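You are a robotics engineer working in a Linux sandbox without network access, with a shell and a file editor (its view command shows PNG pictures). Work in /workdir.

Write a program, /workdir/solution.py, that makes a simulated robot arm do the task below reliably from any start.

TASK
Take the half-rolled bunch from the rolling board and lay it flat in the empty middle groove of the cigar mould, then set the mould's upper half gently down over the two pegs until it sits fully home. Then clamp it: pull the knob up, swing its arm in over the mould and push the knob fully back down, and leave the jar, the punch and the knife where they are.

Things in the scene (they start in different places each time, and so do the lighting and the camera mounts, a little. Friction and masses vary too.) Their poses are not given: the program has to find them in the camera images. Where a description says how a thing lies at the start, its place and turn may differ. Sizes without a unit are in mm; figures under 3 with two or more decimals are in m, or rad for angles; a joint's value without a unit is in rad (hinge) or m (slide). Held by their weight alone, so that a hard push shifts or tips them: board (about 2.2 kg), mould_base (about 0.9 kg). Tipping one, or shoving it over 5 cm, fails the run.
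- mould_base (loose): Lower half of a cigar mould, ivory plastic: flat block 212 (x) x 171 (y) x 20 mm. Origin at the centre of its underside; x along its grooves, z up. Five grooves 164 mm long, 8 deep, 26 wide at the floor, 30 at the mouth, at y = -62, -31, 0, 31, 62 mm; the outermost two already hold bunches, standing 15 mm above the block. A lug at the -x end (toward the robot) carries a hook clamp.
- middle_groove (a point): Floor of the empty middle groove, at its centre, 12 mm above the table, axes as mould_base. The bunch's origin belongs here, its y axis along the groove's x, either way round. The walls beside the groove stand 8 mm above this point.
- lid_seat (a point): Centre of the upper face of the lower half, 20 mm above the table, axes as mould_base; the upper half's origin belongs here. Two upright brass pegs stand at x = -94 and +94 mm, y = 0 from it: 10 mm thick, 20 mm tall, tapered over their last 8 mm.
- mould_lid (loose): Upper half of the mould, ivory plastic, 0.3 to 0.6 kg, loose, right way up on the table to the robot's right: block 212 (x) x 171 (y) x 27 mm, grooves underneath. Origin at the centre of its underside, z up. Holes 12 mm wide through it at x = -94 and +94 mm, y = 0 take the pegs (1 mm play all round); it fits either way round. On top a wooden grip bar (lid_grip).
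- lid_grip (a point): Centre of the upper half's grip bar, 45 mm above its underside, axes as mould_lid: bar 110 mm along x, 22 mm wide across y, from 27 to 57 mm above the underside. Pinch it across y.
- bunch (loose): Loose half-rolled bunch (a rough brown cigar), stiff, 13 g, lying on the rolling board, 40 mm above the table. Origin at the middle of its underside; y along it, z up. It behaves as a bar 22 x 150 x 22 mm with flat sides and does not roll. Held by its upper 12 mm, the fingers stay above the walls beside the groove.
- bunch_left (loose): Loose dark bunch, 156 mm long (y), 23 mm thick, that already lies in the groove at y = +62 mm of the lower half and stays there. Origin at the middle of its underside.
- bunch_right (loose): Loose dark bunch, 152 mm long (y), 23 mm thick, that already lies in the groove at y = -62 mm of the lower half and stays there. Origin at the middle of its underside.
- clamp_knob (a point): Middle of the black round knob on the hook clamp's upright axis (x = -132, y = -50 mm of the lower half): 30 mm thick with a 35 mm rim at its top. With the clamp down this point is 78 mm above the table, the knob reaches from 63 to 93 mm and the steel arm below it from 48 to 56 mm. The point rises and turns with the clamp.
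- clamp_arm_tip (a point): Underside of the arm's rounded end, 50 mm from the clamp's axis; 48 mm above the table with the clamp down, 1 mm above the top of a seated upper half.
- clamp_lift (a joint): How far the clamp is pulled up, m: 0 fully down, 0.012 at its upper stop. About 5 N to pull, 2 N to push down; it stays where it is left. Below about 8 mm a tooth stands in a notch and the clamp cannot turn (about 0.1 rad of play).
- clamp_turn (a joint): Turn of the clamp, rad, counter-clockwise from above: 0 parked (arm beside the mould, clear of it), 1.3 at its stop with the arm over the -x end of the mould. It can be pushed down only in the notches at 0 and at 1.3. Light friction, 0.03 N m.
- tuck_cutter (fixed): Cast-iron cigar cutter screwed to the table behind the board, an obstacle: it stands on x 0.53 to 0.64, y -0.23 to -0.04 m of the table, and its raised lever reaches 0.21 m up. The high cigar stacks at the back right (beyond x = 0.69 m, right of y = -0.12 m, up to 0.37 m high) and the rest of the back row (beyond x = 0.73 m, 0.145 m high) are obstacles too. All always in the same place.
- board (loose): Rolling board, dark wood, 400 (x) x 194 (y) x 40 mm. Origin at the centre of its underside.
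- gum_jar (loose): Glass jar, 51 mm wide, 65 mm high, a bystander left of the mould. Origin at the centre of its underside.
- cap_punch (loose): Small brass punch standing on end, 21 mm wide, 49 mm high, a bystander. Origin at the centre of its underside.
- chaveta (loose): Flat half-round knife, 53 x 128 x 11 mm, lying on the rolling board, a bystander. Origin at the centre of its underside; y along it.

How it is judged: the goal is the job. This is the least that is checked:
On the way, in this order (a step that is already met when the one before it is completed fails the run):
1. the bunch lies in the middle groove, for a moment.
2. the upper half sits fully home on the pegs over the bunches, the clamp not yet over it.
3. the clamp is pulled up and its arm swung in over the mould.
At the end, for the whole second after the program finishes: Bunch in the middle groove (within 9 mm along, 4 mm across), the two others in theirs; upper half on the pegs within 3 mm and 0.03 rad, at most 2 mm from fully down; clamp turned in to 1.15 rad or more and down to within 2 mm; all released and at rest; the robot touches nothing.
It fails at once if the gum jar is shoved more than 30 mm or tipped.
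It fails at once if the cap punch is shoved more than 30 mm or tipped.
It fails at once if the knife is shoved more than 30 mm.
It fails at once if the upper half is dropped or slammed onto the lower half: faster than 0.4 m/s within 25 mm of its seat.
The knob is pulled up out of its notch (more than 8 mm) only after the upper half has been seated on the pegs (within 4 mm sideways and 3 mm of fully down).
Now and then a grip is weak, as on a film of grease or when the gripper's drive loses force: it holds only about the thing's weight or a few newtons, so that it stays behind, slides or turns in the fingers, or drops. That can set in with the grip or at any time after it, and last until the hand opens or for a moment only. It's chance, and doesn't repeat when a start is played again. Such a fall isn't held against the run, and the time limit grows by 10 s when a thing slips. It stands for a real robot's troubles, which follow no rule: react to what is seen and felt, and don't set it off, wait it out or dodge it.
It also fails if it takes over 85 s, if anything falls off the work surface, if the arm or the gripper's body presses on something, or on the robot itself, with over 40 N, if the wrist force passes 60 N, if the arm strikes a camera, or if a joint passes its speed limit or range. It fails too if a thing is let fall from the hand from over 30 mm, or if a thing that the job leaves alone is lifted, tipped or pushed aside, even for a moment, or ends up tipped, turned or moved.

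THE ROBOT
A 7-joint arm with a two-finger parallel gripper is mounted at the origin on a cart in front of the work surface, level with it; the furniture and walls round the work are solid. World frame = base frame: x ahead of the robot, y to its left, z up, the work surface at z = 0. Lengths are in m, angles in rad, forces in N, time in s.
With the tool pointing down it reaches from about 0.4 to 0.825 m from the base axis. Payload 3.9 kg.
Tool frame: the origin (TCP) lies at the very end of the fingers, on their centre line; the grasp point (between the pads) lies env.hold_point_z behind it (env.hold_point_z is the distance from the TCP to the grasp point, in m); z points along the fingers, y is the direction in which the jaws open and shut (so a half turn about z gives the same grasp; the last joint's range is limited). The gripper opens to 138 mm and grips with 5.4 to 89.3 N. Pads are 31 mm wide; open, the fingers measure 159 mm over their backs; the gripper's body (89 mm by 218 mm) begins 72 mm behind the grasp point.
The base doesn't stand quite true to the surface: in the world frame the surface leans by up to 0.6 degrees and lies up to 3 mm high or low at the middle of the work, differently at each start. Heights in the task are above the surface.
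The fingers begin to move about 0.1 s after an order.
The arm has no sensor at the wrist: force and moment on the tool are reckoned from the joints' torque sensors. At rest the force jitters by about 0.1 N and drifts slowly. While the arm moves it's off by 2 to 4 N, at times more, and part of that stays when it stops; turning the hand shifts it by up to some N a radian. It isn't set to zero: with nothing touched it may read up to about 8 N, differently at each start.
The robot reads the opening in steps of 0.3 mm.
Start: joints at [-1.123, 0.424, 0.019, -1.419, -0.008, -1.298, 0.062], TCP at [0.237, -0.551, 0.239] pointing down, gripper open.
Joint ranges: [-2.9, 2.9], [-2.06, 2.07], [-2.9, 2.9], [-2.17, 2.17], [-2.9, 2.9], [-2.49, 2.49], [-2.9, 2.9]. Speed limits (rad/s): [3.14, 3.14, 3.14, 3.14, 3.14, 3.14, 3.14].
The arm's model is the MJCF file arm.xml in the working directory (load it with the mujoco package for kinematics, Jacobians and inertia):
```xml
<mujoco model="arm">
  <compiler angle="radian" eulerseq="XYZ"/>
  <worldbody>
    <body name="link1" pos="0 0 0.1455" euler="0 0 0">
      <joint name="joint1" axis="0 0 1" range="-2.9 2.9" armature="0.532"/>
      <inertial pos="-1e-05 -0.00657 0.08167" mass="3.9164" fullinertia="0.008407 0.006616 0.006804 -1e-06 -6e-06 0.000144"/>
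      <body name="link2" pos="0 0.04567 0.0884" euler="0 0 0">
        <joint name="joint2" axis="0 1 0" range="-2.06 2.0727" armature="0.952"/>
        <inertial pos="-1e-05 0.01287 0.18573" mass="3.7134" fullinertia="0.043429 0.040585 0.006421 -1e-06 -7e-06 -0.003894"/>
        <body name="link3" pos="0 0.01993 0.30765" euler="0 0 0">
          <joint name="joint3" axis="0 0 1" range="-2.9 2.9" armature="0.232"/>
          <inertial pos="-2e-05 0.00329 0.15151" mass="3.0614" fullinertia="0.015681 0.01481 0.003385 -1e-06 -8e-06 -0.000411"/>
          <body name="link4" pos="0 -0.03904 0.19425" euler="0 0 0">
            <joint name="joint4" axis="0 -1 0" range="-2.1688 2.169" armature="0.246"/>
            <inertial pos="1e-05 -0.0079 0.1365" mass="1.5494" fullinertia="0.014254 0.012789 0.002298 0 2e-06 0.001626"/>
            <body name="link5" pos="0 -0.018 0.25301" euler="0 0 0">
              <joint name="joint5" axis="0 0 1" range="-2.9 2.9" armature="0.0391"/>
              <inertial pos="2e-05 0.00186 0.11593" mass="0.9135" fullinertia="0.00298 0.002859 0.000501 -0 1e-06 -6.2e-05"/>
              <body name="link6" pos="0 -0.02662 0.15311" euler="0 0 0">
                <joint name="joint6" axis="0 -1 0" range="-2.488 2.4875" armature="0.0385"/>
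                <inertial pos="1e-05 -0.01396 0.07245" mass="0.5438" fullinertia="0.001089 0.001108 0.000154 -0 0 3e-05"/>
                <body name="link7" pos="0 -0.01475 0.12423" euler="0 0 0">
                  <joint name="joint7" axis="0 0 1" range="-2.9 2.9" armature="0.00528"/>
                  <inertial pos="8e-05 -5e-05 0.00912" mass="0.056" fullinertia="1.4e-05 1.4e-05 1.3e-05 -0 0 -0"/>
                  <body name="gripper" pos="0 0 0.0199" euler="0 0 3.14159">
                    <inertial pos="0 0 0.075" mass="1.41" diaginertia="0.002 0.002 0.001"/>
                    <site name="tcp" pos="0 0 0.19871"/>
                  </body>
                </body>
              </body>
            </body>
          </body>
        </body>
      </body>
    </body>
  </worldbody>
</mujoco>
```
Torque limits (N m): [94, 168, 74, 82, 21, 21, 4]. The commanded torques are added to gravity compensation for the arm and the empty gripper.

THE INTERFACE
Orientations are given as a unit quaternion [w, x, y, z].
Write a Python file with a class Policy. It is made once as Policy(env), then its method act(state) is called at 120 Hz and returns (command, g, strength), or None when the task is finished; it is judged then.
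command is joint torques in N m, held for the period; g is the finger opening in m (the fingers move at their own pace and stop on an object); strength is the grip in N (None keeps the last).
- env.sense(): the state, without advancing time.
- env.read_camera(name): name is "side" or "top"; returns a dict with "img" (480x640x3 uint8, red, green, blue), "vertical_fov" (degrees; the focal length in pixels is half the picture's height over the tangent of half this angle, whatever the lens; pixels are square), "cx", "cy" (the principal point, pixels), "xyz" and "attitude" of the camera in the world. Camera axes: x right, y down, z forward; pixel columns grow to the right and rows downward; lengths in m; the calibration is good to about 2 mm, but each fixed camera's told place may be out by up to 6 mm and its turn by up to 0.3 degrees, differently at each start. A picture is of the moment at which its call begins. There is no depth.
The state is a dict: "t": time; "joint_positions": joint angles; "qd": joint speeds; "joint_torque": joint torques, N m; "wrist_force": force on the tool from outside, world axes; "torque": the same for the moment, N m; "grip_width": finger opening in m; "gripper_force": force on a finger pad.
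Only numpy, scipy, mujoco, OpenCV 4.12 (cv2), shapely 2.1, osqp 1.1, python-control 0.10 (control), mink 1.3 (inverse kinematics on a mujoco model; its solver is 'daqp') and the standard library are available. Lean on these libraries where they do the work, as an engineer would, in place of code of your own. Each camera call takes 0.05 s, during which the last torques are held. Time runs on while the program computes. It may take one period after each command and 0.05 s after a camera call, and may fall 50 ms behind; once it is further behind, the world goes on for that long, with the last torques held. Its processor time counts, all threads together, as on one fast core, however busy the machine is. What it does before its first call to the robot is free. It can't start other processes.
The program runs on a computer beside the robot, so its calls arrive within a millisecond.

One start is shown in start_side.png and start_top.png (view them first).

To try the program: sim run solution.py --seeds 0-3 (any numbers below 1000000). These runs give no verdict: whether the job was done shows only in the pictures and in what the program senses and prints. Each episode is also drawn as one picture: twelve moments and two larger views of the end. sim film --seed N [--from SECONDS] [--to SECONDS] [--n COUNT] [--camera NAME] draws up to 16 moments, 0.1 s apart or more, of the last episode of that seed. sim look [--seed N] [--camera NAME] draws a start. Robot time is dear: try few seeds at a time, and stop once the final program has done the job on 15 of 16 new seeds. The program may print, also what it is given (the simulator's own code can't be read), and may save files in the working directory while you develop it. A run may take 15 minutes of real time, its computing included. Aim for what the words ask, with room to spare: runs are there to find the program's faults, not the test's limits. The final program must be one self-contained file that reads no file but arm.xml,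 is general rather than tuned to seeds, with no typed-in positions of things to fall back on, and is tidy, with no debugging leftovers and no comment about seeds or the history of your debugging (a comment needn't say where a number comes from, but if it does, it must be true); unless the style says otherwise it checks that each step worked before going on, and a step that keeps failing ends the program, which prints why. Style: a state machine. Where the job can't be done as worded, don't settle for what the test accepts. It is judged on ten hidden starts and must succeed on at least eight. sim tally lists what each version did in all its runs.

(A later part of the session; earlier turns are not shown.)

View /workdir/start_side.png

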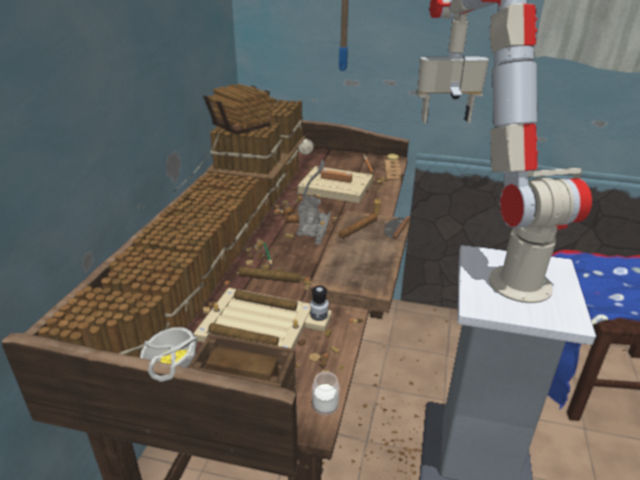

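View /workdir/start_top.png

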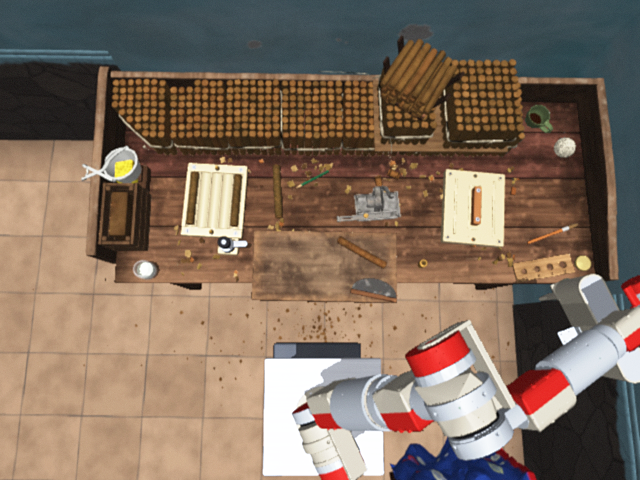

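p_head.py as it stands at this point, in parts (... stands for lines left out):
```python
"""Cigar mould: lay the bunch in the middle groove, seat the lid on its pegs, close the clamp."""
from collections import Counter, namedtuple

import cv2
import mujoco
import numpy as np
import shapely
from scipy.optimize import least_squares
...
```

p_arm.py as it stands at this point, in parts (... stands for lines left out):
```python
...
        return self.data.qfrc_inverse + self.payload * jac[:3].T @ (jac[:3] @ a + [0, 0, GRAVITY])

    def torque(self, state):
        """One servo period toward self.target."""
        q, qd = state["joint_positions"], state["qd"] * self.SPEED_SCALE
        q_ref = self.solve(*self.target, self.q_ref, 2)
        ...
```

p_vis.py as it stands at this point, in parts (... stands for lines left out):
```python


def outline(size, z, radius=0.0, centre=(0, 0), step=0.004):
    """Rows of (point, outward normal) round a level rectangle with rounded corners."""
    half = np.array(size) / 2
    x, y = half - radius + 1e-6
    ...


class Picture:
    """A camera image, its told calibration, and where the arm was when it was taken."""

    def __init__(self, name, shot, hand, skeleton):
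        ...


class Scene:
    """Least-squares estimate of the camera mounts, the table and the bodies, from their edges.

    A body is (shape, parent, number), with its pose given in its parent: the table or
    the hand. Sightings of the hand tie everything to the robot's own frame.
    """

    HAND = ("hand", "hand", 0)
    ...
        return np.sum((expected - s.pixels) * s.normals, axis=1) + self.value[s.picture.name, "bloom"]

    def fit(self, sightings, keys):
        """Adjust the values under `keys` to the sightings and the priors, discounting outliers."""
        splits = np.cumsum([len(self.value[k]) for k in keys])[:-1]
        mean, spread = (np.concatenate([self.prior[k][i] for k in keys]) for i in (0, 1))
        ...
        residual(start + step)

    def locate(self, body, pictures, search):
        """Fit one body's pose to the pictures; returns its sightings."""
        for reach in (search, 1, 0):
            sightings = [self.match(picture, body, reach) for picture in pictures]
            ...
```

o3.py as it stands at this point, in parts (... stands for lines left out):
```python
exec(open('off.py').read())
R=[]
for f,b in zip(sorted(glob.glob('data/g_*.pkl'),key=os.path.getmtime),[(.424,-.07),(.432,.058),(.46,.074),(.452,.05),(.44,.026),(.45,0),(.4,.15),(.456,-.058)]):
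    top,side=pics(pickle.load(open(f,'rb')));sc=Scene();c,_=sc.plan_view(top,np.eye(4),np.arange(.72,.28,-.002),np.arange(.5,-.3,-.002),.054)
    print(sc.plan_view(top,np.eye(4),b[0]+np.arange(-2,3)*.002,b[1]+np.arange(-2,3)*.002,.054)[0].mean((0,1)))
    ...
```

```bash
cd /workdir; cat > solution.py <<'E'
"""Cigar mould: lay the bunch in the middle groove, seat the lid on its pegs, close the clamp.

Arm is the joint servo, Scene estimates poses from the two cameras (calibrating them
against the robot's own hand), and Policy is the state machine that does the job.
Lengths are in m, angles in rad. A pose is (x, y, z, tilt about x, tilt about y, yaw).
"""
from collections import Counter, namedtuple
from itertools import product

import cv2
import mujoco
import numpy as np
import shapely
from scipy.optimize import least_squares
from scipy.spatial.transform import Rotation

cv2.setNumThreads(1)

DT = 1 / 120
GRAVITY = 9.81
CAMERAS = ("top", "side")
UP = np.array([0, 0, 1.0, 0, 0, 0])

# The parts.
BLOCK = np.array([0.212, 0.171])
SEAT_Z = 0.020
GROOVE_Z = 0.012
OUTER_GROOVE_Y = 0.062
PEG_HEIGHT = 0.020
LID_THICKNESS = 0.027
LID_MASS = 0.45
BAR_WIDTH = 0.022
BOARD_Z = 0.040
BUNCH_LENGTH = 0.150
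BUNCH_WIDTH = 0.022
KNOB_XY = (-0.132, -0.050)
KNOB_TOP = 0.093
KNOB_WIDTH = 0.033
CLAMP_LIFT = 0.012
CLAMP_TURN = 1.3

# The fixed surroundings, and the way through them.
BENCH = ((0.30, 0.69), (-0.62, 0.48))  # x and y ranges of the free work surface
LEVER = shapely.box(0.535, -0.19, 0.64, -0.11)  # ground plan of the cutter's high part
LANE_X = 0.43  # the lid passes in front of the cutter on this line
LANE_ENDS = (-0.35, 0.06)
TRAVEL_Z = 0.15
OVER_LEVER_Z = 0.24
CALIBRATION_POSES = ((0.46, -0.36, 0.13, 0, 0, 0.9), (0.44, 0.04, 0.11, 0, 0, 1.5),
                     (0.55, 0.32, 0.11, 0, 0, 1.7), (0.53, 0.30, 0.11, 0, 0, 0.5))
ASIDE_NEAR = (0.43, -0.08)  # from these places the arm leaves the top camera a clear view
ASIDE_RIGHT = (0.33, -0.46)
ASIDE_LEFT = (0.42, 0.25)

# The grasps: height of the fingertips above the thing's origin, and the grip in N.
BUNCH_GRASP_Z, BUNCH_GRIP = 0.011, 20
LID_GRASP_Z, LID_GRIP = 0.032, 70
KNOB_GRASP_Z, KNOB_GRIP = 0.070, 35
HAND_PLAN = [(0.03, 0.11, 0), (-0.03, 0.11, 0), (-0.075, 0, 0), (-0.03, -0.11, 0), (0.03, -0.11, 0)]


# ---------------------------------------------------------------- geometry

def rot_z(yaw):
    c, s = np.cos(yaw), np.sin(yaw)
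    return np.array([[c, -s, 0], [s, c, 0], [0, 0, 1]])


def wrap(angle, period=2 * np.pi):
    return (angle + period / 2) % period - period / 2


def unit(v):
    return v / np.linalg.norm(v, axis=-1, keepdims=True)


def bearing(pose):
    return np.arctan2(pose[1], pose[0])


def frame(pose):
    """4x4 transform of a pose."""
    t = np.eye(4)
    t[:3, :3] = cv2.Rodrigues(np.array([pose[3], pose[4], 0.0]))[0] @ rot_z(pose[5])
    t[:3, 3] = pose[:3]
    return t


def pose_of(t):
    """Pose of a 4x4 transform."""
    yaw = np.arctan2(t[1, 0] - t[0, 1], t[0, 0] + t[1, 1])
    tilt = Rotation.from_matrix(t[:3, :3] @ rot_z(-yaw)).as_rotvec()
    return np.r_[t[:3, 3], tilt[:2], yaw]


def apply(t, points):
    return np.asarray(points) @ t[:3, :3].T + t[:3, 3]


def grid(*axes):
    return np.stack(np.meshgrid(*axes, indexing="ij"), -1).reshape(-1, len(axes))


# ---------------------------------------------------------------- arm

class Arm:
    """Kinematics and a servo for geared joints with friction, flex and play.

    Angles are read at the links and speeds at the motors, so the servo keeps an
    estimate of each joint's twist (link minus motor) and steers the motor to the
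    side of the play from which it has to push. The joint constants are estimates
    from recorded motion.
    """

    PLAY = np.array([4.7, 5.0, 6.3, 4.0, 3.4, 3.2, 4.5]) * 1e-3
    STIFFNESS = np.array([3500, 5200, 2500, 2100, 620, 450, 120])
    DRY_FRICTION = np.array([1.9, 6.0, 2.9, 3.9, 0.5, 0.62, 0.13])
    LOAD_FRICTION = 0.18
    VISCOUS_FRICTION = np.array([2.0, 2.0, 1.7, 1.65, 0.6, 0.6, 0.27])
    SPEED_SCALE = np.array([1.008, 1.006, 1.015, 1.015, 1.03, 1.03, 1.12])
    TORQUE_LIMIT = np.array([94, 168, 74, 82, 21, 21, 4])

    # Joints that gravity does not preload float in their play and need feedback from the link.
    FLOATING = np.array([1, 0, 0, 0, 0, 1, 1], bool)
    FLOAT_BAND = np.array([2, 2, 2, 2, 2, 4, 4]) * 1e-3
    FLOAT_LEAD = np.array([0.12, 0, 0, 0, 0, 0.07, 0.02])

    # (link, from, to, radius) of capsules that cover the arm above the gripper's body.
    LIMBS = (("link2", (0, 0.02, 0), (0, 0.02, 0.5), 0.08),
             ("link4", (0, -0.02, 0), (0, 0.1, 0), 0.085),
             ("link4", (0, -0.018, 0), (0, -0.018, 0.4), 0.048),
             ("link6", (0, -0.01, 0), (0, 0.05, 0), 0.048),
             ("link6", (0, -0.015, 0), (0, -0.015, 0.14), 0.036))

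    def __init__(self):
        self.model = mujoco.MjModel.from_xml_path("arm.xml")
        self.data = mujoco.MjData(self.model)
        self.rotor = self.model.dof_armature.copy()
        self.model.dof_armature[:] = 0
        self.model.opt.disableflags |= mujoco.mjtDisableBit.mjDSBL_CONSTRAINT
        self.payload = 0.0
        self.qd, self.v_ref, self.integral, self.rest_torque = np.zeros((4, 7))
        self.error, self.error_rate, self.error_sum = np.zeros((3, 7))
        self.q = self.q_ref = self.twist = self.target = None

    def start(self, q):
        self.q, self.q_ref = q.copy(), q.copy()
        load = self.link_torque(q, np.zeros(7), np.zeros(7))
        self.twist = np.where(self.FLOATING, 0, -np.sign(load) * self.PLAY - load / self.STIFFNESS)
        self.target = pose_of(self.hand(q))

    def hand(self, q):
        """The hand's frame: the tool's, turned over so that z points up and away from the fingers."""
        self.data.qpos[:] = q
        mujoco.mj_kinematics(self.model, self.data)
        t = np.eye(4)
        t[:3, :3] = self.data.site_xmat[0].reshape(3, 3) * [1, -1, -1]
        t[:3, 3] = self.data.site_xpos[0]
        return t

    def jacobian(self, q):
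        self.hand(q)
        mujoco.mj_comPos(self.model, self.data)
        jac = np.zeros((6, 7))
        mujoco.mj_jacSite(self.model, self.data, jac[:3], jac[3:], 0)
        return jac

    def solve(self, goal, q, steps):
        """Newton steps of inverse kinematics from q, with the third joint kept still."""
        for _ in range(steps):
            t = self.hand(q)
            turn = Rotation.from_matrix(goal[:3, :3] @ t[:3, :3].T).as_rotvec()
            step = np.linalg.solve(np.vstack([self.jacobian(q), np.eye(7)[2]]),
                                   np.r_[goal[:3, 3] - t[:3, 3], turn, 0])
            q = q + step / max(1, abs(step).max() / 0.3)
        return q

    def reaches(self, pose):
        """Whether the hand can take this pose with every joint well inside its range."""
        guess = np.array([bearing(pose), 0.4, self.q_ref[2], -1.7, 0, -1.0, bearing(pose) - pose[5]])
        q = self.solve(frame(pose), guess, 10)
        return (np.allclose(self.hand(q), frame(pose), atol=1e-3)
                and np.all(abs(q) < self.model.jnt_range[:, 1] - 0.04))

    def skeleton(self, q):
        """Spheres (centre, radius) along the limbs."""
        self.hand(q)
        spheres = []
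        for link, start, end, radius in self.LIMBS:
            body = self.data.body(link)
            points = np.linspace(start, end, 10) @ body.xmat.reshape(3, 3).T + body.xpos
            spheres += [(point, radius) for point in points]
        return spheres

    def link_torque(self, q, v, a):
        jac = self.jacobian(q)[:3]
        self.data.qvel[:], self.data.qacc[:] = v, a
        mujoco.mj_inverse(self.model, self.data)
        return self.data.qfrc_inverse + self.payload * jac.T @ (jac @ a + [0, 0, GRAVITY])

    def torque(self, state):
        """One servo period toward self.target."""
        q, qd = state["joint_positions"], state["qd"] * self.SPEED_SCALE
        q_ref = self.solve(frame(self.target), self.q_ref, 2)
        v_ref = (q_ref - self.q_ref) / DT
        a_ref = np.clip((v_ref - self.v_ref) / DT, -8, 8)
        load = self.link_torque(q_ref, v_ref, a_ref)
        self.data.qvel[:] = 0
        mujoco.mj_forward(self.model, self.data)
        self.rest_torque = load - self.data.qfrc_bias

        error = q_ref - q
        self.error_rate += 0.3 * ((error - self.error) / DT - self.error_rate)
        self.error_sum = np.clip(self.error_sum + 5 * DT * error, -0.6 * self.FLOAT_BAND, 0.6 * self.FLOAT_BAND)
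        push = self.FLOATING * (error + self.FLOAT_LEAD * self.error_rate + self.error_sum) / self.FLOAT_BAND
        side = np.clip(push + load / (0.15 * self.DRY_FRICTION), -1, 1)
        twist_ref = -side * self.PLAY - load / self.STIFFNESS
        self.twist += q - self.q - (qd + self.qd) * DT / 2
        most = self.PLAY + abs(load) / self.STIFFNESS
        likely = np.where(self.FLOATING, np.clip(self.twist, -most, most), twist_ref)
        self.twist += 6 * DT * (likely - self.twist)

        speed = v_ref + np.clip(30 * (error + self.twist - twist_ref), -0.5, 0.5)
        friction = self.DRY_FRICTION + self.LOAD_FRICTION * abs(load)
        feedback = 0.75 * self.rotor / DT * (speed - qd)
        self.integral = np.clip(self.integral + 5 * DT * feedback, -0.8 * friction, 0.8 * friction)
        tau = (self.rest_torque + self.rotor * a_ref + feedback + self.integral
               + self.VISCOUS_FRICTION * speed + 0.85 * friction * np.tanh(speed / 0.012))
        self.q, self.qd, self.q_ref, self.v_ref, self.error = q.copy(), qd, q_ref, v_ref, error
        return np.clip(tau, -self.TORQUE_LIMIT, self.TORQUE_LIMIT)


# ---------------------------------------------------------------- vision

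def sample(img, pixels):
    pixels = pixels.astype(np.float32)
    return cv2.remap(np.ascontiguousarray(img, np.float32), pixels[..., 0], pixels[..., 1], cv2.INTER_CUBIC)


def outline(size, z, radius=0.0, centre=(0, 0), step=0.004):
    """Rows of (point, outward normal) round a level rectangle with rounded corners."""
    half = np.array(size) / 2
    x, y = half - radius + 1e-6
    ring = shapely.box(-x, -y, x, y).buffer(radius).exterior
    along = np.arange(0, ring.length - step / 2, step)
    here, ahead = (shapely.get_coordinates(ring.interpolate(along + d)) for d in (0, 1e-5))
    tangent = unit(ahead - here) * (1 if ring.is_ccw else -1)
    rows = np.c_[here + centre, z + 0 * along, tangent[:, 1], -tangent[:, 0], 0 * along]
    return rows if radius else rows[np.linalg.norm(abs(here) - half, axis=1) > 0.006]


def knob_cap(centre):
    return outline((0.0125, 0.0125), KNOB_TOP, 0.00625, centre, 0.002)


def mould_outline():
    rim = outline(BLOCK, SEAT_Z)
    at_lug = (rim[:, 3] < -0.5) & (rim[:, 1] < -0.015)
    return np.vstack([rim[~at_lug], knob_cap(KNOB_XY)])


# Bright upper faces, each with the colour channel that shows its edge best. The top of
# the gripper's body and the cap on the knob were measured in camera pictures.
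RED, BLUE = 0, 2
SHAPES = {"hand": (outline((0.0557, 0.218), 0.1987, 0.0236), BLUE),
          "mould": (mould_outline(), RED),
          "lid": (outline(BLOCK, LID_THICKNESS), RED),
          "knob": (knob_cap((0, 0)), RED)}


def ivory(colours):
    r, g, b = np.moveaxis(colours, -1, 0)
    return (g > 0.88 * r) & (g > 90) & ((b < 0.92 * g) | (g > 215))


def rectangle(x, y, length, width):
    return (abs(x) < length / 2) & (abs(y) < width / 2)


def block_pattern(x, y, dark):
    block = rectangle(x, y, *BLOCK)
    return block & ~dark, rectangle(x, y, *(BLOCK + 0.024)) & ~block, dark


def mould_pattern(x, y):
    return block_pattern(x, y, rectangle(x, abs(y) - OUTER_GROOVE_Y, 0.14, 0.018))


def lid_pattern(x, y):
    return block_pattern(x, y, rectangle(x, y, 0.09, 0.012))


def bunch_pattern(x, y):
    return (rectangle(x, y, BUNCH_LENGTH, 0.016),
            rectangle(x, y, BUNCH_LENGTH + 0.03, 0.046) & ~rectangle(x, y, BUNCH_LENGTH, 0.026))


class Picture:
    """A camera image, its told calibration, and where the arm was when it was taken."""

    def __init__(self, name, shot, hand, skeleton):
        self.name, self.hand = name, hand
        self.img = shot["img"].astype(np.float32)
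        self.focal = self.img.shape[0] / 2 / np.tan(np.radians(shot["vertical_fov"]) / 2)
        self.centre = np.array([shot["cx"], shot["cy"]])
        self.eye = np.asarray(shot["xyz"])
        self.rot = Rotation.from_quat(np.roll(shot["attitude"], -1)).as_matrix()
        self.arm_mask = np.zeros(self.img.shape[:2], np.float32)
        for point, radius in skeleton:
            depth = (point - self.eye) @ self.rot[:, 2]
            u, v = self.project(point, np.zeros(6))
            cv2.circle(self.arm_mask, (round(u), round(v)), round(self.focal * radius / depth), 1, -1)
        corners = self.project(apply(hand, grid((-0.035, 0.035), (-0.112, 0.112), (0.083, 0.2))), np.zeros(6))
        self.robot_mask = cv2.fillConvexPoly(self.arm_mask.copy(), cv2.convexHull(np.int32(corners.round())), 1)

    def project(self, points, mount_error):
        local = (points - self.eye - mount_error[:3]) @ (self.rot @ cv2.Rodrigues(mount_error[3:])[0])
        return local[..., :2] / local[..., 2:] * self.focal + self.centre


Body = namedtuple("Body", "shape parent number")
Sighting = namedtuple("Sighting", "picture body points pixels normals tried")


class Scene:
    """Least-squares estimate of the camera mounts, the table and the bodies, from their edges.

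    A body's pose is given in its parent, the table or the hand. Sightings of the hand
    itself tie everything to the robot's frame.
    """

    HAND = Body("hand", "hand", 0)
    FLAT = (0.02, 0.02, 1e-4, 1e-4, 1e-4, 0.2)  # spreads of a pose on the table...
    FREE = (0.02, 0.02, 0.01, 0.1, 0.1, 0.2)  # ...of one that may lie anyhow...
    PINCHED = (0.005, 3e-4, 0.005, 0.003, 0.05, 0.003)  # ...and of one between the pads

    def __init__(self):
        self.value, self.prior, self.sightings = {self.HAND: np.zeros(6)}, {}, []
        self.declare("table", np.zeros(3), (0.002, 0.005, 0.005))
        for camera in CAMERAS:
            self.declare(camera, np.zeros(6), (0.004,) * 3 + (0.003,) * 3)
            for shape in SHAPES:
                self.declare((camera, shape), [0.2], [0.2])  # pixels by which a bright face spreads

    def declare(self, key, value, spread):
        self.value[key] = np.array(value, float)
        self.prior[key] = (np.array(value, float), np.array(spread))

    def add_body(self, shape, parent, pose, spread):
        body = Body(shape, parent, len(self.value))
        self.declare(body, pose, spread)
        return body

    def table(self):
        height, tilt_x, tilt_y = self.value["table"]
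        return frame([0, 0, height + sum(BENCH[0]) / 2 * tilt_y, tilt_x, tilt_y, 0])

    def world(self, body, picture=None):
        return (self.table() if body.parent == "table" else picture.hand) @ frame(self.value[body])

    def project(self, picture, points):
        return picture.project(points, self.value[picture.name])

    # Fine fitting to edges.

    def match(self, picture, body, reach):
        """Find the body's edges within about `reach` pixels of where they are expected."""
        rim, channel = SHAPES[body.shape]
        t = self.world(body, picture)
        points, outward = rim[:, :3], rim[:, 3:]
        pixels, ahead, outside = (self.project(picture, apply(t, points + 1e-3 * d))
                                  for d in (0, np.cross([0, 0, 1], outward), outward))
        normals = unit((ahead - pixels)[:, ::-1] * [1, -1])
        normals *= np.sign(np.sum(normals * (outside - pixels), axis=1))[:, None]
        clear = sample(picture.arm_mask if body == self.HAND else picture.robot_mask, pixels[None])[0] < 0.5
        if picture.name == "side" and body.shape == "mould":  # the bunches hide the long edges
            clear &= abs(points[:, 0]) > 0.08
        if clear.sum() < 10:
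            return Sighting(picture, body, points[:0], pixels[:0], normals[:0], 0)
        points, pixels, normals = points[clear], pixels[clear], normals[clear]
        img = np.ascontiguousarray(picture.img[..., channel])

        def contrast(at):
            return sample(img, at - 0.7 * normals[:, None]) - sample(img, at + 0.7 * normals[:, None])

        shifts = grid(*[np.arange(-reach, reach + 0.1, 0.5)] * 2)
        pixels = pixels + shifts[np.sqrt(contrast(pixels[:, None] + shifts).clip(0)).sum(0).argmax()]
        offsets = np.arange(-3, 3.1, 0.25)
        profile = contrast(pixels[:, None] + offsets[:, None] * normals[:, None])
        peak, crest = profile.max(1), offsets[profile.argmax(1)]
        weight = (profile - 0.6 * peak[:, None]).clip(1e-6) * (abs(offsets - crest[:, None]) < 1.6)
        pixels = pixels + (weight @ offsets / weight.sum(1))[:, None] * normals
        good = (peak > max(8, 0.35 * np.median(peak))) & (abs(crest) < 1.6)
        return Sighting(picture, body, points[good], pixels[good], normals[good], len(good))

    def misfit(self, s):
        expected = self.project(s.picture, apply(self.world(s.body, s.picture), s.points))
        return np.sum((expected - s.pixels) * s.normals, axis=1) + self.value[s.picture.name, s.body.shape]

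    def agreement(self, sightings):
        """Share of the edge points looked for that lie where the estimate puts them."""
        return sum(np.sum(abs(self.misfit(s)) < 0.8) for s in sightings) / max(1, sum(s.tried for s in sightings))

    def fit(self, sightings, keys):
        """Adjust the values under `keys` to the sightings and the priors, discounting outliers."""
        splits = np.cumsum([len(self.value[k]) for k in keys])[:-1]
        mean, spread = (np.concatenate([self.prior[k][i] for k in keys]) for i in (0, 1))
        start = (np.concatenate([self.value[k] for k in keys]) - mean) / spread

        def residual(step):
            self.value.update(zip(keys, np.split(mean + (start + step) * spread, splits)))
            r = np.concatenate([self.misfit(s) for s in sightings]) / 0.35
            return np.r_[0.6 * np.sign(r) * np.sqrt(np.log1p(r * r)), start + step]

        residual(least_squares(residual, 0 * start, ftol=3e-4, max_nfev=10).x)

    def locate(self, body, pictures, reach):
        """Fit one body's pose to the pictures; returns its sightings."""
        for pixels in (reach, 1, 0):
            sightings = [self.match(picture, body, pixels) for picture in pictures]
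            self.fit(sightings, [body])
        return sightings

    def learn(self, sightings):
        """Keep the sightings, and adjust cameras, table and bodies to all that are kept."""
        self.sightings = [self.match(s.picture, s.body, 0) for s in self.sightings] + sightings
        keys = dict.fromkeys(key for s in self.sightings
                             for key in ("table", s.picture.name, (s.picture.name, s.body.shape), s.body))
        self.fit(self.sightings, [key for key in keys if key != self.HAND])

    # Coarse searches.

    def search(self, top, feature, z, pattern):
        """Best (score, pose) of a pattern lying at height z, in a feature image of the top picture.

        The pattern gives one mask in which the feature is high, and others in which it is low.
        """
        cell, margin = 0.004, 38
        xs, ys = (np.arange(low - margin * cell, high + margin * cell, cell) for low, high in BENCH)
        pixels = self.project(top, apply(self.table(), grid(xs, ys, [z])))
        plane = sample(feature * (1 - top.robot_mask), pixels.reshape(len(xs), len(ys), 2))
        u, v = np.mgrid[-margin:margin + 1, -margin:margin + 1] * cell
        found = []
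        for yaw in np.arange(-np.pi / 2, np.pi / 2, 0.08):
            c, s = np.cos(yaw), np.sin(yaw)
            high, *lows = (cv2.matchTemplate(plane, np.float32(mask / mask.sum()), cv2.TM_CCORR)
                           for mask in pattern(c * u + s * v, c * v - s * u))
            _, score, _, (j, i) = cv2.minMaxLoc(high - np.mean(lows, 0))
            found.append((score, (xs[i + margin], ys[j + margin], z, 0, 0, yaw)))
        score, pose = max(found)
        return score, np.array(pose)

    def probe(self, picture, img, parent, poses, points):
        """Values of an image at a body's points (columns), for many poses of it (rows)."""
        turns = Rotation.from_rotvec(poses[:, 3:] * [1, 1, 0]) * Rotation.from_rotvec(poses[:, 3:] * [0, 0, 1])
        placed = points @ turns.inv().as_matrix() + poses[:, None, :3]
        return sample(img, self.project(picture, apply(parent, placed)))

    def along_ray(self, top, pose, heights, rolls=(0,), pitches=(0,)):
        """Poses at other heights and tilts that look like `pose` to the top camera."""
        height, roll, pitch = grid(heights, rolls, pitches).T
        ray = pose[:3] - apply(np.linalg.inv(self.table()), top.eye)
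        tilts = np.c_[roll, pitch] @ rot_z(pose[5])[:2, :2].T
        return np.c_[pose[:3] + np.outer(height - pose[2], ray / ray[2]), tilts, 0 * height + pose[5]]

    def best_lid_pose(self, pictures, parent, poses):
        rim = SHAPES["lid"][0][::3]
        score = 0
        for picture in pictures:
            t = self.table() if parent == "table" else picture.hand
            img = np.where(picture.robot_mask, np.nan, picture.img[..., RED])
            inside, outside = (self.probe(picture, img, t, poses, rim[:, :3] + d * rim[:, 3:])
                               for d in (-0.003, 0.003))
            score = score + np.sqrt(np.nan_to_num(inside - outside, nan=15).clip(0)).sum(1)
        return poses[score.argmax()]

    # The things.

    def find_flat(self, top, shape, pattern):
        """Body of a mould half that lies on the table, or None."""
        score, pose = self.search(top, ivory(top.img), LID_THICKNESS, pattern)
        body = self.add_body(shape, "table", pose * (1 - UP), self.FLAT)
        return body if score > 0.45 and self.agreement(self.locate(body, [top], 3)) > 0.4 else None

    def find_lid(self, pictures):
        """Body of the lid wherever it has come to lie, or None."""
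        top = pictures[0]
        score, face = self.search(top, ivory(top.img), LID_THICKNESS + SEAT_Z, lid_pattern)
        tilts = np.arange(-0.35, 0.36, 0.07)
        poses = self.along_ray(top, face, LID_THICKNESS + np.arange(0, 0.081, 0.005), tilts, tilts)
        poses[:, :3] -= Rotation.from_rotvec(poses[:, 3:] * [1, 1, 0]).apply([0, 0, LID_THICKNESS])
        pose = self.best_lid_pose(pictures, "table", poses)
        for _ in range(3):
            steps = grid(*[(-1, 0, 1)] * 6) * ((0.002,) * 3 + (0.025,) * 3)
            pose = self.best_lid_pose(pictures, "table", pose + steps)
        body = self.add_body("lid", "table", pose, self.FREE)
        return body if score > 0.35 and self.agreement(self.locate(body, pictures, 1)) > 0.45 else None

    def find_held_lid(self, pictures, expected):
        """Body and sightings of the lid in the hand, where it may have slid or swung."""
        slides = grid(np.arange(-0.006, 0.007, 0.003), [0], np.arange(-0.021, 0.007, 0.003),
                      [0], np.arange(-0.3, 0.31, 0.03), [0])
        centred = expected * [1, 0, 1, 0, 1, 0]
        body = self.add_body("lid", "hand", self.best_lid_pose(pictures, "hand", centred + slides), self.PINCHED)
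        return body, self.locate(body, pictures, 1)

    def bunch_colour(self, picture, mould):
        """Image of how well colours fit the loose bunch: as saturated as the dark ones, but redder."""
        r, g, b = np.moveaxis(cv2.GaussianBlur(picture.img, (0, 0), 0.7) + 1, -1, 0)
        pallor, hue = b / g, g / r
        dark = grid(np.linspace(-0.05, 0.05, 40), [-OUTER_GROOVE_Y], [GROOVE_Z + 0.013])
        pixels = self.project(picture, apply(self.world(mould), dark))[None]
        dark_pallor, dark_hue = np.median(sample(pallor, pixels)), np.median(sample(hue, pixels))
        return ((dark_pallor + 0.11 - pallor) / 0.06).clip(0, 1) * ((dark_hue - 0.02 - hue) / 0.03).clip(0, 1)

    def centre_bunch(self, top, colour, pose):
        """Refine a level pose of the bunch's axis by the moments of its colour."""
        patch = grid(np.arange(-0.088, 0.0885, 0.001), np.arange(-0.016, 0.0165, 0.001), [0])
        for _ in range(3):
            weight = (self.probe(top, colour, self.table(), pose[None], patch)[0] - 0.3).clip(1e-6, 0.4)
            cov = np.cov(patch[:, :2].T, aweights=weight)
            turn = np.arctan2(2 * cov[0, 1], cov[0, 0] - cov[1, 1]) / 2
            pose = np.r_[apply(frame(pose), weight @ patch / weight.sum()), 0, 0, pose[5] + turn]
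        return pose

    def find_bunch(self, pictures, mould, support=None):
        """Pose of the loose bunch (x along it), or None. Its height is triangulated unless given."""
        top, side = pictures
        radius = BUNCH_WIDTH / 2
        colour = self.bunch_colour(top, mould)
        score, axis = self.search(top, colour, (support or SEAT_Z) + radius, bunch_pattern)
        if score < 0.35:
            return None
        axis = self.centre_bunch(top, colour, axis)
        if support is None:
            poses = self.along_ray(top, axis, radius + np.arange(0, 0.06, 0.001),
                                   pitches=np.arange(-0.5, 0.51, 0.02))
            colour = cv2.GaussianBlur(self.bunch_colour(side, mould), (0, 0), 2)
            fits = self.probe(side, colour, self.table(), poses, grid(np.linspace(-0.07, 0.07, 29), [0], [0])).mean(1)
            axis = poses[np.argmax(fits - 0.1 * np.hypot(poses[:, 3], poses[:, 4]))]
        return axis - radius * UP

    def find_knob(self, pictures, expected, spread):
        """Pose of the clamp's axis, its z being the lift, or None."""
        body = self.add_body("knob", "table", expected, (spread, spread, 0.02, 1e-4, 1e-4, 1e-4))
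        return self.value[body] if self.agreement(self.locate(body, pictures, 5)) > 0.5 else None

    def clamp_direction(self, top, knob):
        """Direction on the table in which the clamp's steel arm points."""
        r, _, b = np.moveaxis(top.img + 1, -1, 0)
        steel = (b / r).clip(0.8, 1.02)
        angles = np.arange(-2.0, 0.3, 0.01) + knob[5]
        poses = np.c_[np.tile(knob[:5], (len(angles), 1)), angles]
        arm = grid(np.linspace(0.032, 0.05, 10), np.linspace(-0.006, 0.006, 7), [0.056])
        fits = self.probe(top, steel, self.table(), poses, arm).mean(1)
        weight = (fits - (fits.max() + np.percentile(fits, 75)) / 2).clip(1e-9)
        return np.average(angles, weights=weight * (abs(angles - angles[fits.argmax()]) < 0.3))


# ---------------------------------------------------------------- the job

class Slipped(Exception):
    """The thing that was held is no longer between the fingers."""


class GiveUp(Exception):
    """The job cannot go on."""


class Policy:
    """State machine. A state is a generator that yields once a period and returns the next state."""

    MAX_RETRIES = 4

    def __init__(self, env):
        self.env, self.arm, self.scene = env, Arm(), Scene()
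        self.sensed = self.wrench = None
        self.opening, self.grip = 0.05, BUNCH_GRIP
        self.resting = False
        self.on_slip = None  # state to go to if what is held gets lost
        self.retries = Counter()
        self.mould = self.lid = None  # bodies of the scene
        self.bunch = self.knob = None  # poses on the table
        self.held = None  # pose in the hand of what it holds
        self.parked = None  # direction of the parked clamp arm, on the mould
        self.turned = 0.0
        self.machine = self.run()

    def act(self, state):
        wrench = np.r_[state["wrist_force"], state["torque"]]
        if self.sensed is None:
            self.arm.start(state["joint_positions"])
            self.wrench = wrench
        self.sensed, self.resting = state, False
        self.wrench = self.wrench + 0.2 * (wrench - self.wrench)
        try:
            next(self.machine)
        except StopIteration:
            return None
        torque = self.arm.rest_torque if self.resting else self.arm.torque(state)
        return torque, self.opening, self.grip

    def run(self):
        state = self.survey
        while state is not None:
            try:
                state = yield from state()
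            except Slipped:
                state = self.retry(self.on_slip, f"the grip was lost in {state.__name__}")
                self.on_slip, self.arm.payload = None, 0.0
            except GiveUp as why:
                print(f"Stopped in {state.__name__}: {why}.")
                state = None
        yield from self.wait(0.2)

    def retry(self, state, why):
        """The state to go back to after a failed step, or None if that has been tried too often."""
        self.retries[state] += 1
        if self.retries[state] > self.MAX_RETRIES:
            print(f"Stopped: {why}, and {state.__name__} has been tried too often.")
            return None
        print(f"{self.sensed['t']:.1f} s: {why}; going to {state.__name__}.")
        return state

    # States: finding everything.

    def survey(self):
        """Find the things, and calibrate the cameras by showing them the hand."""
        scene = self.scene
        first = yield from self.look(0)
        self.mould = scene.find_flat(first[0], "mould", mould_pattern)
        self.lid = scene.find_flat(first[0], "lid", lid_pattern)
        if self.mould is None or self.lid is None:
            return self.retry(self.survey, "a half of the mould is not to be seen")
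        shown = []
        for pose in CALIBRATION_POSES:
            yield from self.move(pose)
            shown += yield from self.look(0.1)
        scene.learn([scene.match(picture, scene.HAND, 7) for picture in shown])
        for body in (self.mould, self.lid):
            scene.locate(body, first[:1], 6)
        scene.learn([scene.match(picture, body, 4) for picture in first for body in (self.mould, self.lid)])
        scene.learn([])
        if scene.agreement(scene.sightings) < 0.5:
            raise GiveUp("the cameras do not agree with the robot")
        self.knob = self.on_mould(*KNOB_XY, 0)
        self.parked = scene.clamp_direction(first[0], self.knob) - self.knob[5]
        self.bunch = scene.find_bunch(first, self.mould, BOARD_Z)
        return self.seek_bunch if self.bunch is None else self.pick_bunch

    # States: the bunch.

    def seek_bunch(self):
        yield from self.step_aside(ASIDE_RIGHT)
        pictures = yield from self.look()
        self.update_mould(pictures)
        self.bunch = self.scene.find_bunch(pictures, self.mould)
        if self.bunch is None:
            return self.retry(self.seek_bunch, "the bunch is not to be seen")
        return self.pick_lid if self.bunch_in_groove(pictures) else self.pick_bunch

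    def pick_bunch(self):
        if not (yield from self.pick(self.bunch, BUNCH_GRASP_Z, BUNCH_WIDTH, BUNCH_GRIP, 0.045)):
            return self.retry(self.seek_bunch, "the fingers missed the bunch")
        self.on_slip = self.seek_bunch
        return self.lay_bunch

    def lay_bunch(self):
        goal = self.hand_for(self.on_mould(0, 0, GROOVE_Z))
        path = [self.level(self.arm.target, TRAVEL_Z)]
        if LEVER.distance(shapely.Point(path[0][:2])) < 0.13:
            path.append(np.r_[min(path[0][0], LANE_X), 0.02, path[0][2:]])
        yield from self.move(*path, self.level(goal, TRAVEL_Z - 0.02), goal + 0.03 * UP)
        yield from self.press(goal - 0.006 * UP, 0.02, 6)
        if self.hand()[2] - goal[2] > 0.025:
            return self.retry(self.lay_bunch, "the bunch was stopped high above the groove")
        yield from self.release(BUNCH_WIDTH + 0.014)
        return self.check_bunch

    def check_bunch(self):
        above_lid = self.plan_grasp(self.scene.value[self.lid], LID_GRASP_Z, 0)
        yield from self.move(*self.route(above_lid))
        pictures = yield from self.look()
        self.update_mould(pictures)
        if self.bunch_in_groove(pictures):
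            return self.pick_lid
        return self.retry(self.seek_bunch, "the bunch is not in the middle groove")

    # States: the lid.

    def seek_lid(self):
        yield from self.step_aside(ASIDE_LEFT if self.arm.target[1] < -0.12 else ASIDE_RIGHT)
        pictures = yield from self.look()
        self.lid = self.scene.find_lid(pictures)
        if self.lid is None:
            return self.retry(self.seek_lid, "the lid is not to be seen")
        return self.grasp_knob if self.lid_is_home(pictures) else self.pick_lid

    def pick_lid(self):
        if not (yield from self.pick(self.scene.value[self.lid], LID_GRASP_Z, BAR_WIDTH, LID_GRIP, 0.015)):
            return self.retry(self.seek_lid, "the fingers missed the lid's bar")
        self.on_slip, self.arm.payload = self.seek_lid, LID_MASS
        return self.carry_lid

    def carry_lid(self):
        """Carry the lid past the cutter, then look at it and at the open mould."""
        start = self.arm.target
        height = KNOB_TOP + LID_GRASP_Z + 0.025
        path = [self.level(start, height)]
        yaw = start[5]
        if start[1] < LANE_ENDS[0] + 0.08:
            yaw = np.copysign(np.pi / 2, yaw + 0.4)
            path += [(LANE_X, min(start[1], LANE_ENDS[0]), height, 0, 0, start[5]),
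                     (LANE_X, LANE_ENDS[0], height, 0, 0, yaw)]
        yield from self.move(*path, (LANE_X, LANE_ENDS[1], height, 0, 0, yaw))
        pictures = yield from self.look()
        sightings = self.update_mould(pictures) + self.update_held_lid(pictures)
        self.scene.learn(sightings)
        return self.align_lid

    def align_lid(self):
        """Bring the lid's holes just over the pegs."""
        goal = self.lid_goal()
        above = goal + (KNOB_TOP - SEAT_Z + 0.025) * UP
        away_from_clamp = np.r_[rot_z(self.scene.value[self.mould][5])[:, 0] * 0.005, 0, 0, 0]
        yield from self.move(above + away_from_clamp)
        self.update_held_lid((yield from self.look()))
        yield from self.move(self.lid_goal() + (PEG_HEIGHT + 0.012) * UP)
        return self.seat_lid

    def seat_lid(self):
        """Lower the lid by feel; where a peg stops it, try a little to each side."""
        hover = (PEG_HEIGHT + 0.006) * UP
        for nudge in ((0, 0), (0, 0), (1, 0), (-1, 0), (0, 1), (0, -1)):
            self.update_held_lid((yield from self.look()))
            goal = self.lid_goal(*0.003 * np.array(nudge))
            yield from self.move(goal + hover)
            yield from self.press(goal - 0.008 * UP, 0.016, 13)
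            if self.hand()[2] - goal[2] < 0.009:
                break
            yield from self.move(goal + hover)
        else:
            yield from self.press(self.lid_goal(), 0.016, 8)
        yield from self.release(BAR_WIDTH + 0.03)
        return self.check_lid

    def check_lid(self):
        yield from self.step_aside(ASIDE_NEAR, 1.0)
        pictures = yield from self.look()
        self.lid = self.scene.find_lid(pictures)
        if self.lid is None:
            return self.retry(self.seek_lid, "the lid is not to be seen")
        if self.lid_is_home(pictures):
            return self.grasp_knob
        return self.retry(self.pick_lid, "the lid is not fully home")

    # States: the clamp.

    def grasp_knob(self):
        """Pinch the knob so that the side camera sees its cap between the fingers."""
        goal = pose_of(self.scene.table() @ frame(self.knob + KNOB_GRASP_Z * UP))
        goal[5] = bearing(self.side_eye - goal[:3])
        if not (yield from self.pinch(goal, KNOB_WIDTH, KNOB_GRIP)):
            return self.retry(self.check_clamp, "the fingers missed the knob")
        self.on_slip = self.check_clamp
        return self.pull_knob

    def pull_knob(self):
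        """Pull by distance, not against the stop, which would lift the mould."""
        wanted = CLAMP_LIFT - 0.001
        for _ in range(2):
            yield from self.move(self.arm.target + max(wanted - self.knob[2], 0) * UP, least=0.9)
            pictures = yield from self.look()
            knob = self.scene.find_knob(pictures[1:], np.r_[self.knob[:2], wanted - 0.003, self.knob[3:]], 0.0007)
            if knob is None:
                break
            gain, self.knob[2] = knob[2] - self.knob[2], knob[2]
            if knob[2] > wanted - 0.0018:
                return self.swing_clamp
            if gain < 0.005:
                break
        yield from self.release(KNOB_WIDTH + 0.025)
        return self.retry(self.check_clamp if knob is None else self.grasp_knob, "the knob did not come up")

    def swing_clamp(self):
        """Turn most of the way, then feel for the stop."""
        yaw = np.eye(6)[5]
        goal = self.arm.target + (CLAMP_TURN - self.turned) * yaw
        yield from self.move(goal - 0.1 * yaw, least=1.3 * (CLAMP_TURN - self.turned))
        yield from self.press(goal + 0.04 * yaw, 0.15, 0.15, axis=5)
        return self.push_knob

    def push_knob(self):
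        yield from self.press(self.arm.target - (CLAMP_LIFT + 0.005) * UP, 0.012, 13)
        yield from self.release(KNOB_WIDTH + 0.025)
        return self.check_clamp

    def check_clamp(self):
        yield from self.step_aside(ASIDE_NEAR, 1.5)
        pictures = yield from self.look()
        self.lid = self.scene.find_lid(pictures)
        if self.lid is None:
            return self.retry(self.check_clamp, "the lid is not to be seen")
        home = self.lid_is_home(pictures)
        self.turned = self.scene.clamp_direction(pictures[0], self.knob) - self.knob[5] - self.parked
        if not home:
            return self.retry(self.pick_lid if self.turned < 0.2 else self.check_clamp, "the lid is not fully home")
        if self.turned < CLAMP_TURN - 0.2 or self.knob[2] > 0.002:
            return self.retry(self.grasp_knob, "the clamp is not closed")
        print("Done: the bunch is in, the lid is home and the clamp is closed.")
        return None

    # Seeing.

    def look(self, settle=0.15):
        """Pictures from both cameras. Friction holds the arm while they are taken and worked on."""
        yield from self.wait(settle)
        self.resting = True
        yield
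        pictures = []
        for name in CAMERAS:
            q = self.env.sense()["joint_positions"]
            pictures.append(Picture(name, self.env.read_camera(name), self.arm.hand(q), self.arm.skeleton(q)))
        self.side_eye = pictures[1].eye
        return pictures

    def update_mould(self, pictures):
        """Follow the open mould, should it have been nudged; returns the sightings worth keeping."""
        body = self.scene.add_body("mould", "table", self.scene.value[self.mould], Scene.FLAT)
        sightings = self.scene.locate(body, pictures, 6)
        if self.scene.agreement(sightings[:1]) < 0.5:
            return []
        self.mould = body
        return sightings

    def update_held_lid(self, pictures):
        """Follow the lid in the fingers; returns the sightings worth keeping."""
        body, sightings = self.scene.find_held_lid(pictures, self.held)
        if self.scene.agreement(sightings) < 0.4:
            return []
        self.lid, self.held = body, self.scene.value[body]
        return sightings

    def bunch_in_groove(self, pictures):
        bunch = self.scene.find_bunch(pictures, self.mould, GROOVE_Z)
        if bunch is None:
            return False
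        off = pose_of(np.linalg.inv(frame(self.scene.value[self.mould])) @ frame(bunch))
        return abs(off[0]) < 0.0075 and abs(off[1]) < 0.0035 and abs(wrap(off[5], np.pi)) < 0.05

    def lid_is_home(self, pictures):
        """Whether the lid lies level at the seat's height and true to the clamp. Updates the knob."""
        lid = self.scene.value[self.lid].copy()
        mould_yaw = self.scene.value[self.mould][5]
        lid[5] = mould_yaw + wrap(lid[5] - mould_yaw, np.pi)
        expected = np.r_[apply(frame(lid), [*KNOB_XY, 0])[:2], CLAMP_LIFT / 3, 0, 0, lid[5]]
        knob = self.scene.find_knob(pictures, expected, 0.01)
        if knob is None:
            return False
        self.knob = knob.copy()
        return (abs(lid[2] - SEAT_Z) < 0.003 and np.hypot(*lid[3:5]) < 0.03
                and np.linalg.norm(knob[:2] - expected[:2]) < 0.005)

    # Planning.

    def hand(self):
        return pose_of(self.arm.hand(self.sensed["joint_positions"]))

    def on_mould(self, x, y, z):
        return pose_of(frame(self.scene.value[self.mould]) @ frame([x, y, z, 0, 0, 0]))

    def hand_for(self, pose):
        """Pose of the hand that puts what it holds at `pose` on the table, whichever way round is nearer."""
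        goals = [pose_of(self.scene.table() @ frame(np.r_[pose[:5], pose[5] + flip]) @ np.linalg.inv(frame(self.held)))
                 for flip in (0, np.pi)]
        return min(goals, key=lambda goal: abs(goal[5]))

    def lid_goal(self, x=0.0, y=0.0):
        return self.hand_for(self.on_mould(x, y, SEAT_Z))

    @staticmethod
    def level(pose, z):
        return np.r_[pose[:2], z, 0, 0, pose[5]]

    def plan_grasp(self, pose, height, leeway):
        """Pose of the hand across a bar, shifted along it to clear the cutter and leaning to reach it."""
        pose = np.r_[pose[:5], wrap(pose[5] - bearing(pose) / 2 - 0.2, np.pi) + bearing(pose) / 2 + 0.2]
        outward = np.r_[0, 0, 0, -np.sin(bearing(pose)), np.cos(bearing(pose)), 0]
        options = []
        for lean, shift in product((0, 0.06, 0.12, 0.2, 0.3), np.unique(np.linspace(-leeway, leeway, 7))):
            goal = pose_of(self.scene.table() @ frame(pose) @ frame([shift, 0, height, 0, 0, 0])) + lean * outward
            plan = shapely.Polygon(apply(frame(goal), np.add(HAND_PLAN, [0, 0, 0.12]))[:, :2])
            overlap = plan.buffer(0.01).intersection(LEVER).area
            options.append((20 * np.sqrt(overlap) + lean + abs(shift), goal))
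        for _, goal in sorted(options, key=lambda option: option[0]):
            if self.arm.reaches(goal):
                return goal
        raise GiveUp("the thing lies out of reach")

    def route(self, goal):
        """Waypoints that take the empty hand up and across to above the goal."""
        start = self.arm.target
        near_lever = LEVER.distance(shapely.LineString([start[:2], goal[:2]])) < 0.08
        height = max(OVER_LEVER_Z if near_lever else TRAVEL_Z, goal[2])
        return [self.level(start, max(height, start[2])), self.level(goal, height)]

    # Moving.

    def lost(self):
        return self.on_slip is not None and self.sensed["grip_width"] < 0.012

    def wait(self, seconds):
        for _ in range(round(seconds / DT)):
            yield
        if self.lost():
            raise Slipped

    def move(self, *waypoints, least=0.35):
        """Move through poses on overlapping minimum-jerk legs; brake if what is held gets lost."""
        origin = self.arm.target
        poses = np.array([origin, *waypoints], float)
        legs = np.diff(poses, axis=0)
        length = np.linalg.norm(legs[:, :3], axis=1) + 0.35 * np.linalg.norm(legs[:, 3:5], axis=1)
        swing = np.diff(bearing(poses.T))
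        times = np.max([length / 0.42, np.sqrt(length / 0.22), abs(swing) / 0.9,
                        abs(swing - legs[:, 5]) / 1.15, 0 * length + max(least, 0.3)], axis=0)
        starts = np.r_[0, np.cumsum(times[:-1] - 0.35 * np.minimum(times[:-1], times[1:]))]
        clock, pace = 0.0, 1.0
        while clock < starts[-1] + times[-1] and pace > 0:
            clock += pace * DT
            pace -= self.lost() * DT / 0.4
            u = np.clip((clock - starts) / times, 0, 1)
            self.arm.target = origin + (u ** 3 * (10 - 15 * u + 6 * u * u)) @ legs
            yield
        yield from self.wait(2 * DT)

    def press(self, goal, speed, limit, axis=2):
        """Creep toward the goal until the force or moment against it, on one axis, has grown by `limit`."""
        origin = self.arm.target
        way = goal - origin
        done, clock, free = 0.0, 0.0, []
        while done < 1 and not self.lost():
            clock += DT
            if clock < 0.25:
                free.append(self.wrench[axis])
            if (np.median(free) - self.wrench[axis]) * np.sign(way[axis]) > limit:
                break
            done = min(1, done + speed * min(1, clock / 0.15) * DT / max(abs(way[axis]), 1e-4))
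            self.arm.target = origin + done * way
            yield
        yield from self.wait(0.1)

    def step_aside(self, place, yaw=0.0):
        self.opening = max(self.opening, 0.05)
        yield from self.move(*self.route(np.r_[place, TRAVEL_Z, 0, 0, yaw]))

    def pinch(self, goal, width, grip):
        """Lower the open hand to the goal and shut it; whether it then holds something `width` wide."""
        self.opening = width + 0.028
        approach = self.route(goal) if np.linalg.norm(self.arm.target[:2] - goal[:2]) > 0.005 else []
        yield from self.move(*approach, goal + 0.025 * UP)
        yield from self.press(goal, 0.04, 10)
        self.opening, self.grip = 0.0, 10
        yield from self.wait(0.45)
        self.grip = grip
        yield from self.wait(0.3)
        if abs(self.sensed["grip_width"] - width) < 0.005 and self.hand()[2] - goal[2] < 0.006:
            return True
        yield from self.release(width + 0.028)
        return False

    def pick(self, pose, height, width, grip, leeway):
        """Pinch a bar that lies at `pose`, and note how it sits in the hand."""
        if not (yield from self.pinch(self.plan_grasp(pose, height, leeway), width, grip)):
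            return False
        self.held = pose_of(np.linalg.inv(frame(self.hand())) @ self.scene.table() @ frame(pose)) * [1, 0, 1, 0, 1, 0]
        return True

    def release(self, opening):
        self.on_slip, self.arm.payload, self.opening = None, 0.0, opening
        yield from self.wait(0.45)
E
cat > dbg_tail.py <<'E'


import pickle
np.set_printoptions(precision=1,suppress=True,linewidth=170)
_P=Policy
class Env:
    def __init__(s,e,p): s.e=e; s.p=p; s.hold_point_z=e.hold_point_z
    def sense(s): s.st=s.e.sense(); return s.st
    def read_camera(s,n):
        r=s.e.read_camera(n)
        if n=='top': s.p.shots.append(dict(st=s.st))
        s.p.shots[-1][n]=r; return r
class Policy(_P):
    def __init__(s,env):
        s.shots=[];s.log=[];s.txt=[];super().__init__(Env(env,s))
        for n in('find_bunch','find_knob','clamp_direction','find_lid','agreement'):
            def w(*a,f=getattr(s.scene,n),n=n):
                r=f(*a);v=s.scene.value[r] if isinstance(r,Body) else r
                if v is not None and np.ndim(v) and s.mould: v=pose_of(np.linalg.inv(frame(s.scene.value[s.mould]))@frame(v))
                s.say('  ',n,None if v is None else np.round(np.array(v)*1e3,1));return r
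            setattr(s.scene,n,w)
    def say(s,*a): s.txt.append('%.1f '%s.sensed['t']+' '.join(map(str,a)))
    def press(s,goal,speed,limit,axis=2):
        w=s.wrench.copy();yield from super().press(goal,speed,limit,axis);d=s.hand()-goal;d[5]=wrap(d[5]);s.say('   press',limit,d*1e3,(s.wrench-w)*[1,1,1,10,10,10])
    def update_mould(s,p):
        r=super().update_mould(p);s.say('   mould',pose_of(s.scene.world(s.mould))*1e3);return r
    def update_held_lid(s,p):
        h=s.held;r=super().update_held_lid(p);s.say('   held',h*1e3,s.held*1e3);return r
    def retry(s,st,why): s.say('RETRY',why);return super().retry(st,why)
    def act(s,st):
        try: r=super().act(st)
        except Exception:
            import traceback;print(traceback.format_exc());r=None
        s.log.append(np.r_[st['t'],s.arm.target,s.arm.q,st['wrist_force'],st['torque'],st['grip_width'],st['gripper_force']])
        g=s.machine.gi_yieldfrom;n=g.__name__ if g else None
        if n!=getattr(s,'last',0): s.last=n;s.say(n,'w=%.1f'%(st['grip_width']*1e3))
        if r is None or (st['t']>84 and not hasattr(s,'dumped')):
            s.dumped=1;i='%05d'%(s.shots[0]['top']['xyz'][0]*1e5);print('id',i,'t=%.1f'%st['t'])
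            open(f'data/run_{i}.txt','w').write('\n'.join(s.txt)+'\n');pickle.dump(dict(shots=s.shots,log=np.array(s.log),val={tuple(k) if not isinstance(k,str) else k:v for k,v in s.scene.value.items()}),open(f'data/run_{i}.pkl','wb'))
        return r
E
sed -i "1s/.*/exec(open('solution.py').read())/" off.py; sed -i '/^FLAT=/,$d' off.py
cat > o5.py <<'E'
exec(open('off.py').read())
for f in sorted(glob.glob('data/g_*.pkl'),key=os.path.getmtime):
    P=pics(pickle.load(open(f,'rb')));sc=Scene();m=sc.find_flat(P[0],'mould',mould_pattern);l=sc.find_flat(P[0],'lid',lid_pattern)
    sc.learn([sc.match(p,b,6) for p in P for b in(m,l)]);sc.learn([]);t=time.process_time()
    print(sc.agreement(sc.sightings).round(2),sc.find_bunch(P,m,.04),sc.find_bunch(P,m),time.process_time()-t);t=time.process_time()
    k=pose_of(frame(sc.value[m])@frame([*KNOB_XY,0,0,0,0]))
    print('   ',sc.value[sc.find_lid(P)]-sc.value[l],time.process_time()-t,sc.find_knob(P,k+.004*UP,.01)[:3]-k[:3],sc.clamp_direction(P[0],k)-k[5])
E
python o5.py
```

```text
0.94 [ 0.4181 -0.0732  0.04    0.      0.      1.1594] [ 0.418  -0.0732  0.041  -0.      0.      1.1594] 0.5851175549999996
    [ 0.      0.      0.      0.0005 -0.0005  0.0002] 0.3368748890000002 [0.0001 0.0001 0.0003] -1.468890124344734
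0.95 [ 0.4327  0.0574  0.04    0.      0.     -1.2849] [ 0.4326  0.0574  0.041   0.0192  0.0056 -1.2849] 0.5617493770000004
    [ 0.      0.      0.      0.0005 -0.0004  0.0001] 0.3257256659999994 [ 0.0002 -0.0001  0.0002] -1.4866519253509667
0.94 [ 0.4605  0.0776  0.04    0.      0.     -1.4847] [ 0.4605  0.0776  0.04    0.0399  0.0034 -1.4847] 0.5635884760000005
    [ 0.0001 -0.      0.     -0.001  -0.0035  0.0009] 0.3441908799999993 [ 0.0001 -0.      0.    ] -1.4927486534359533
0.94 [0.4528 0.0524 0.04   0.     0.     1.2595] [ 0.4525  0.0524  0.042   0.019  -0.0061  1.2596] 0.5463726410000005
    [-0.     -0.0001 -0.     -0.0027  0.0003 -0.0003] 0.3049192380000001 [ 0.0002 -0.0002  0.0002] -1.477120358479078
0.94 [0.4422 0.0224 0.04   0.     0.     1.4015] [ 0.4419  0.0225  0.042   0.0197 -0.0034  1.4015] 0.5381892169999993
    [ 0.     -0.      0.     -0.0013 -0.0007  0.0001] 0.3111543179999998 [0.0003 0.0002 0.0004] -1.4824638050627137
0.92 [ 0.4481 -0.0156  0.04    0.      0.      1.5264] [ 0.4482 -0.0156  0.039   0.02   -0.0009  1.5263] 0.5061446629999988
    [ 0.0001 -0.     -0.     -0.0004 -0.0045  0.0011] 0.31342106100000144 [ 0.0001 -0.      0.0002] -1.4786147654842485
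0.96 [ 0.3997  0.1545  0.04    0.      0.     -0.2382] [ 0.3996  0.1544  0.041   0.      0.     -0.2382] 0.512817107
    [ 0.     -0.      0.     -0.0005 -0.0005  0.    ] 0.29864103599999936 [ 0.0001 -0.      0.0002] -1.4880021227373126
0.97 [ 0.4568 -0.0564  0.04    0.      0.     -0.8743] [ 0.4565 -0.0563  0.042   0.      0.     -0.8743] 0.5445592310000009
    [ 0.0001 -0.0001 -0.     -0.0013 -0.0021  0.0007] 0.3170951009999996 [ 0.0005 -0.0003  0.0002] -1.496933521786206
```

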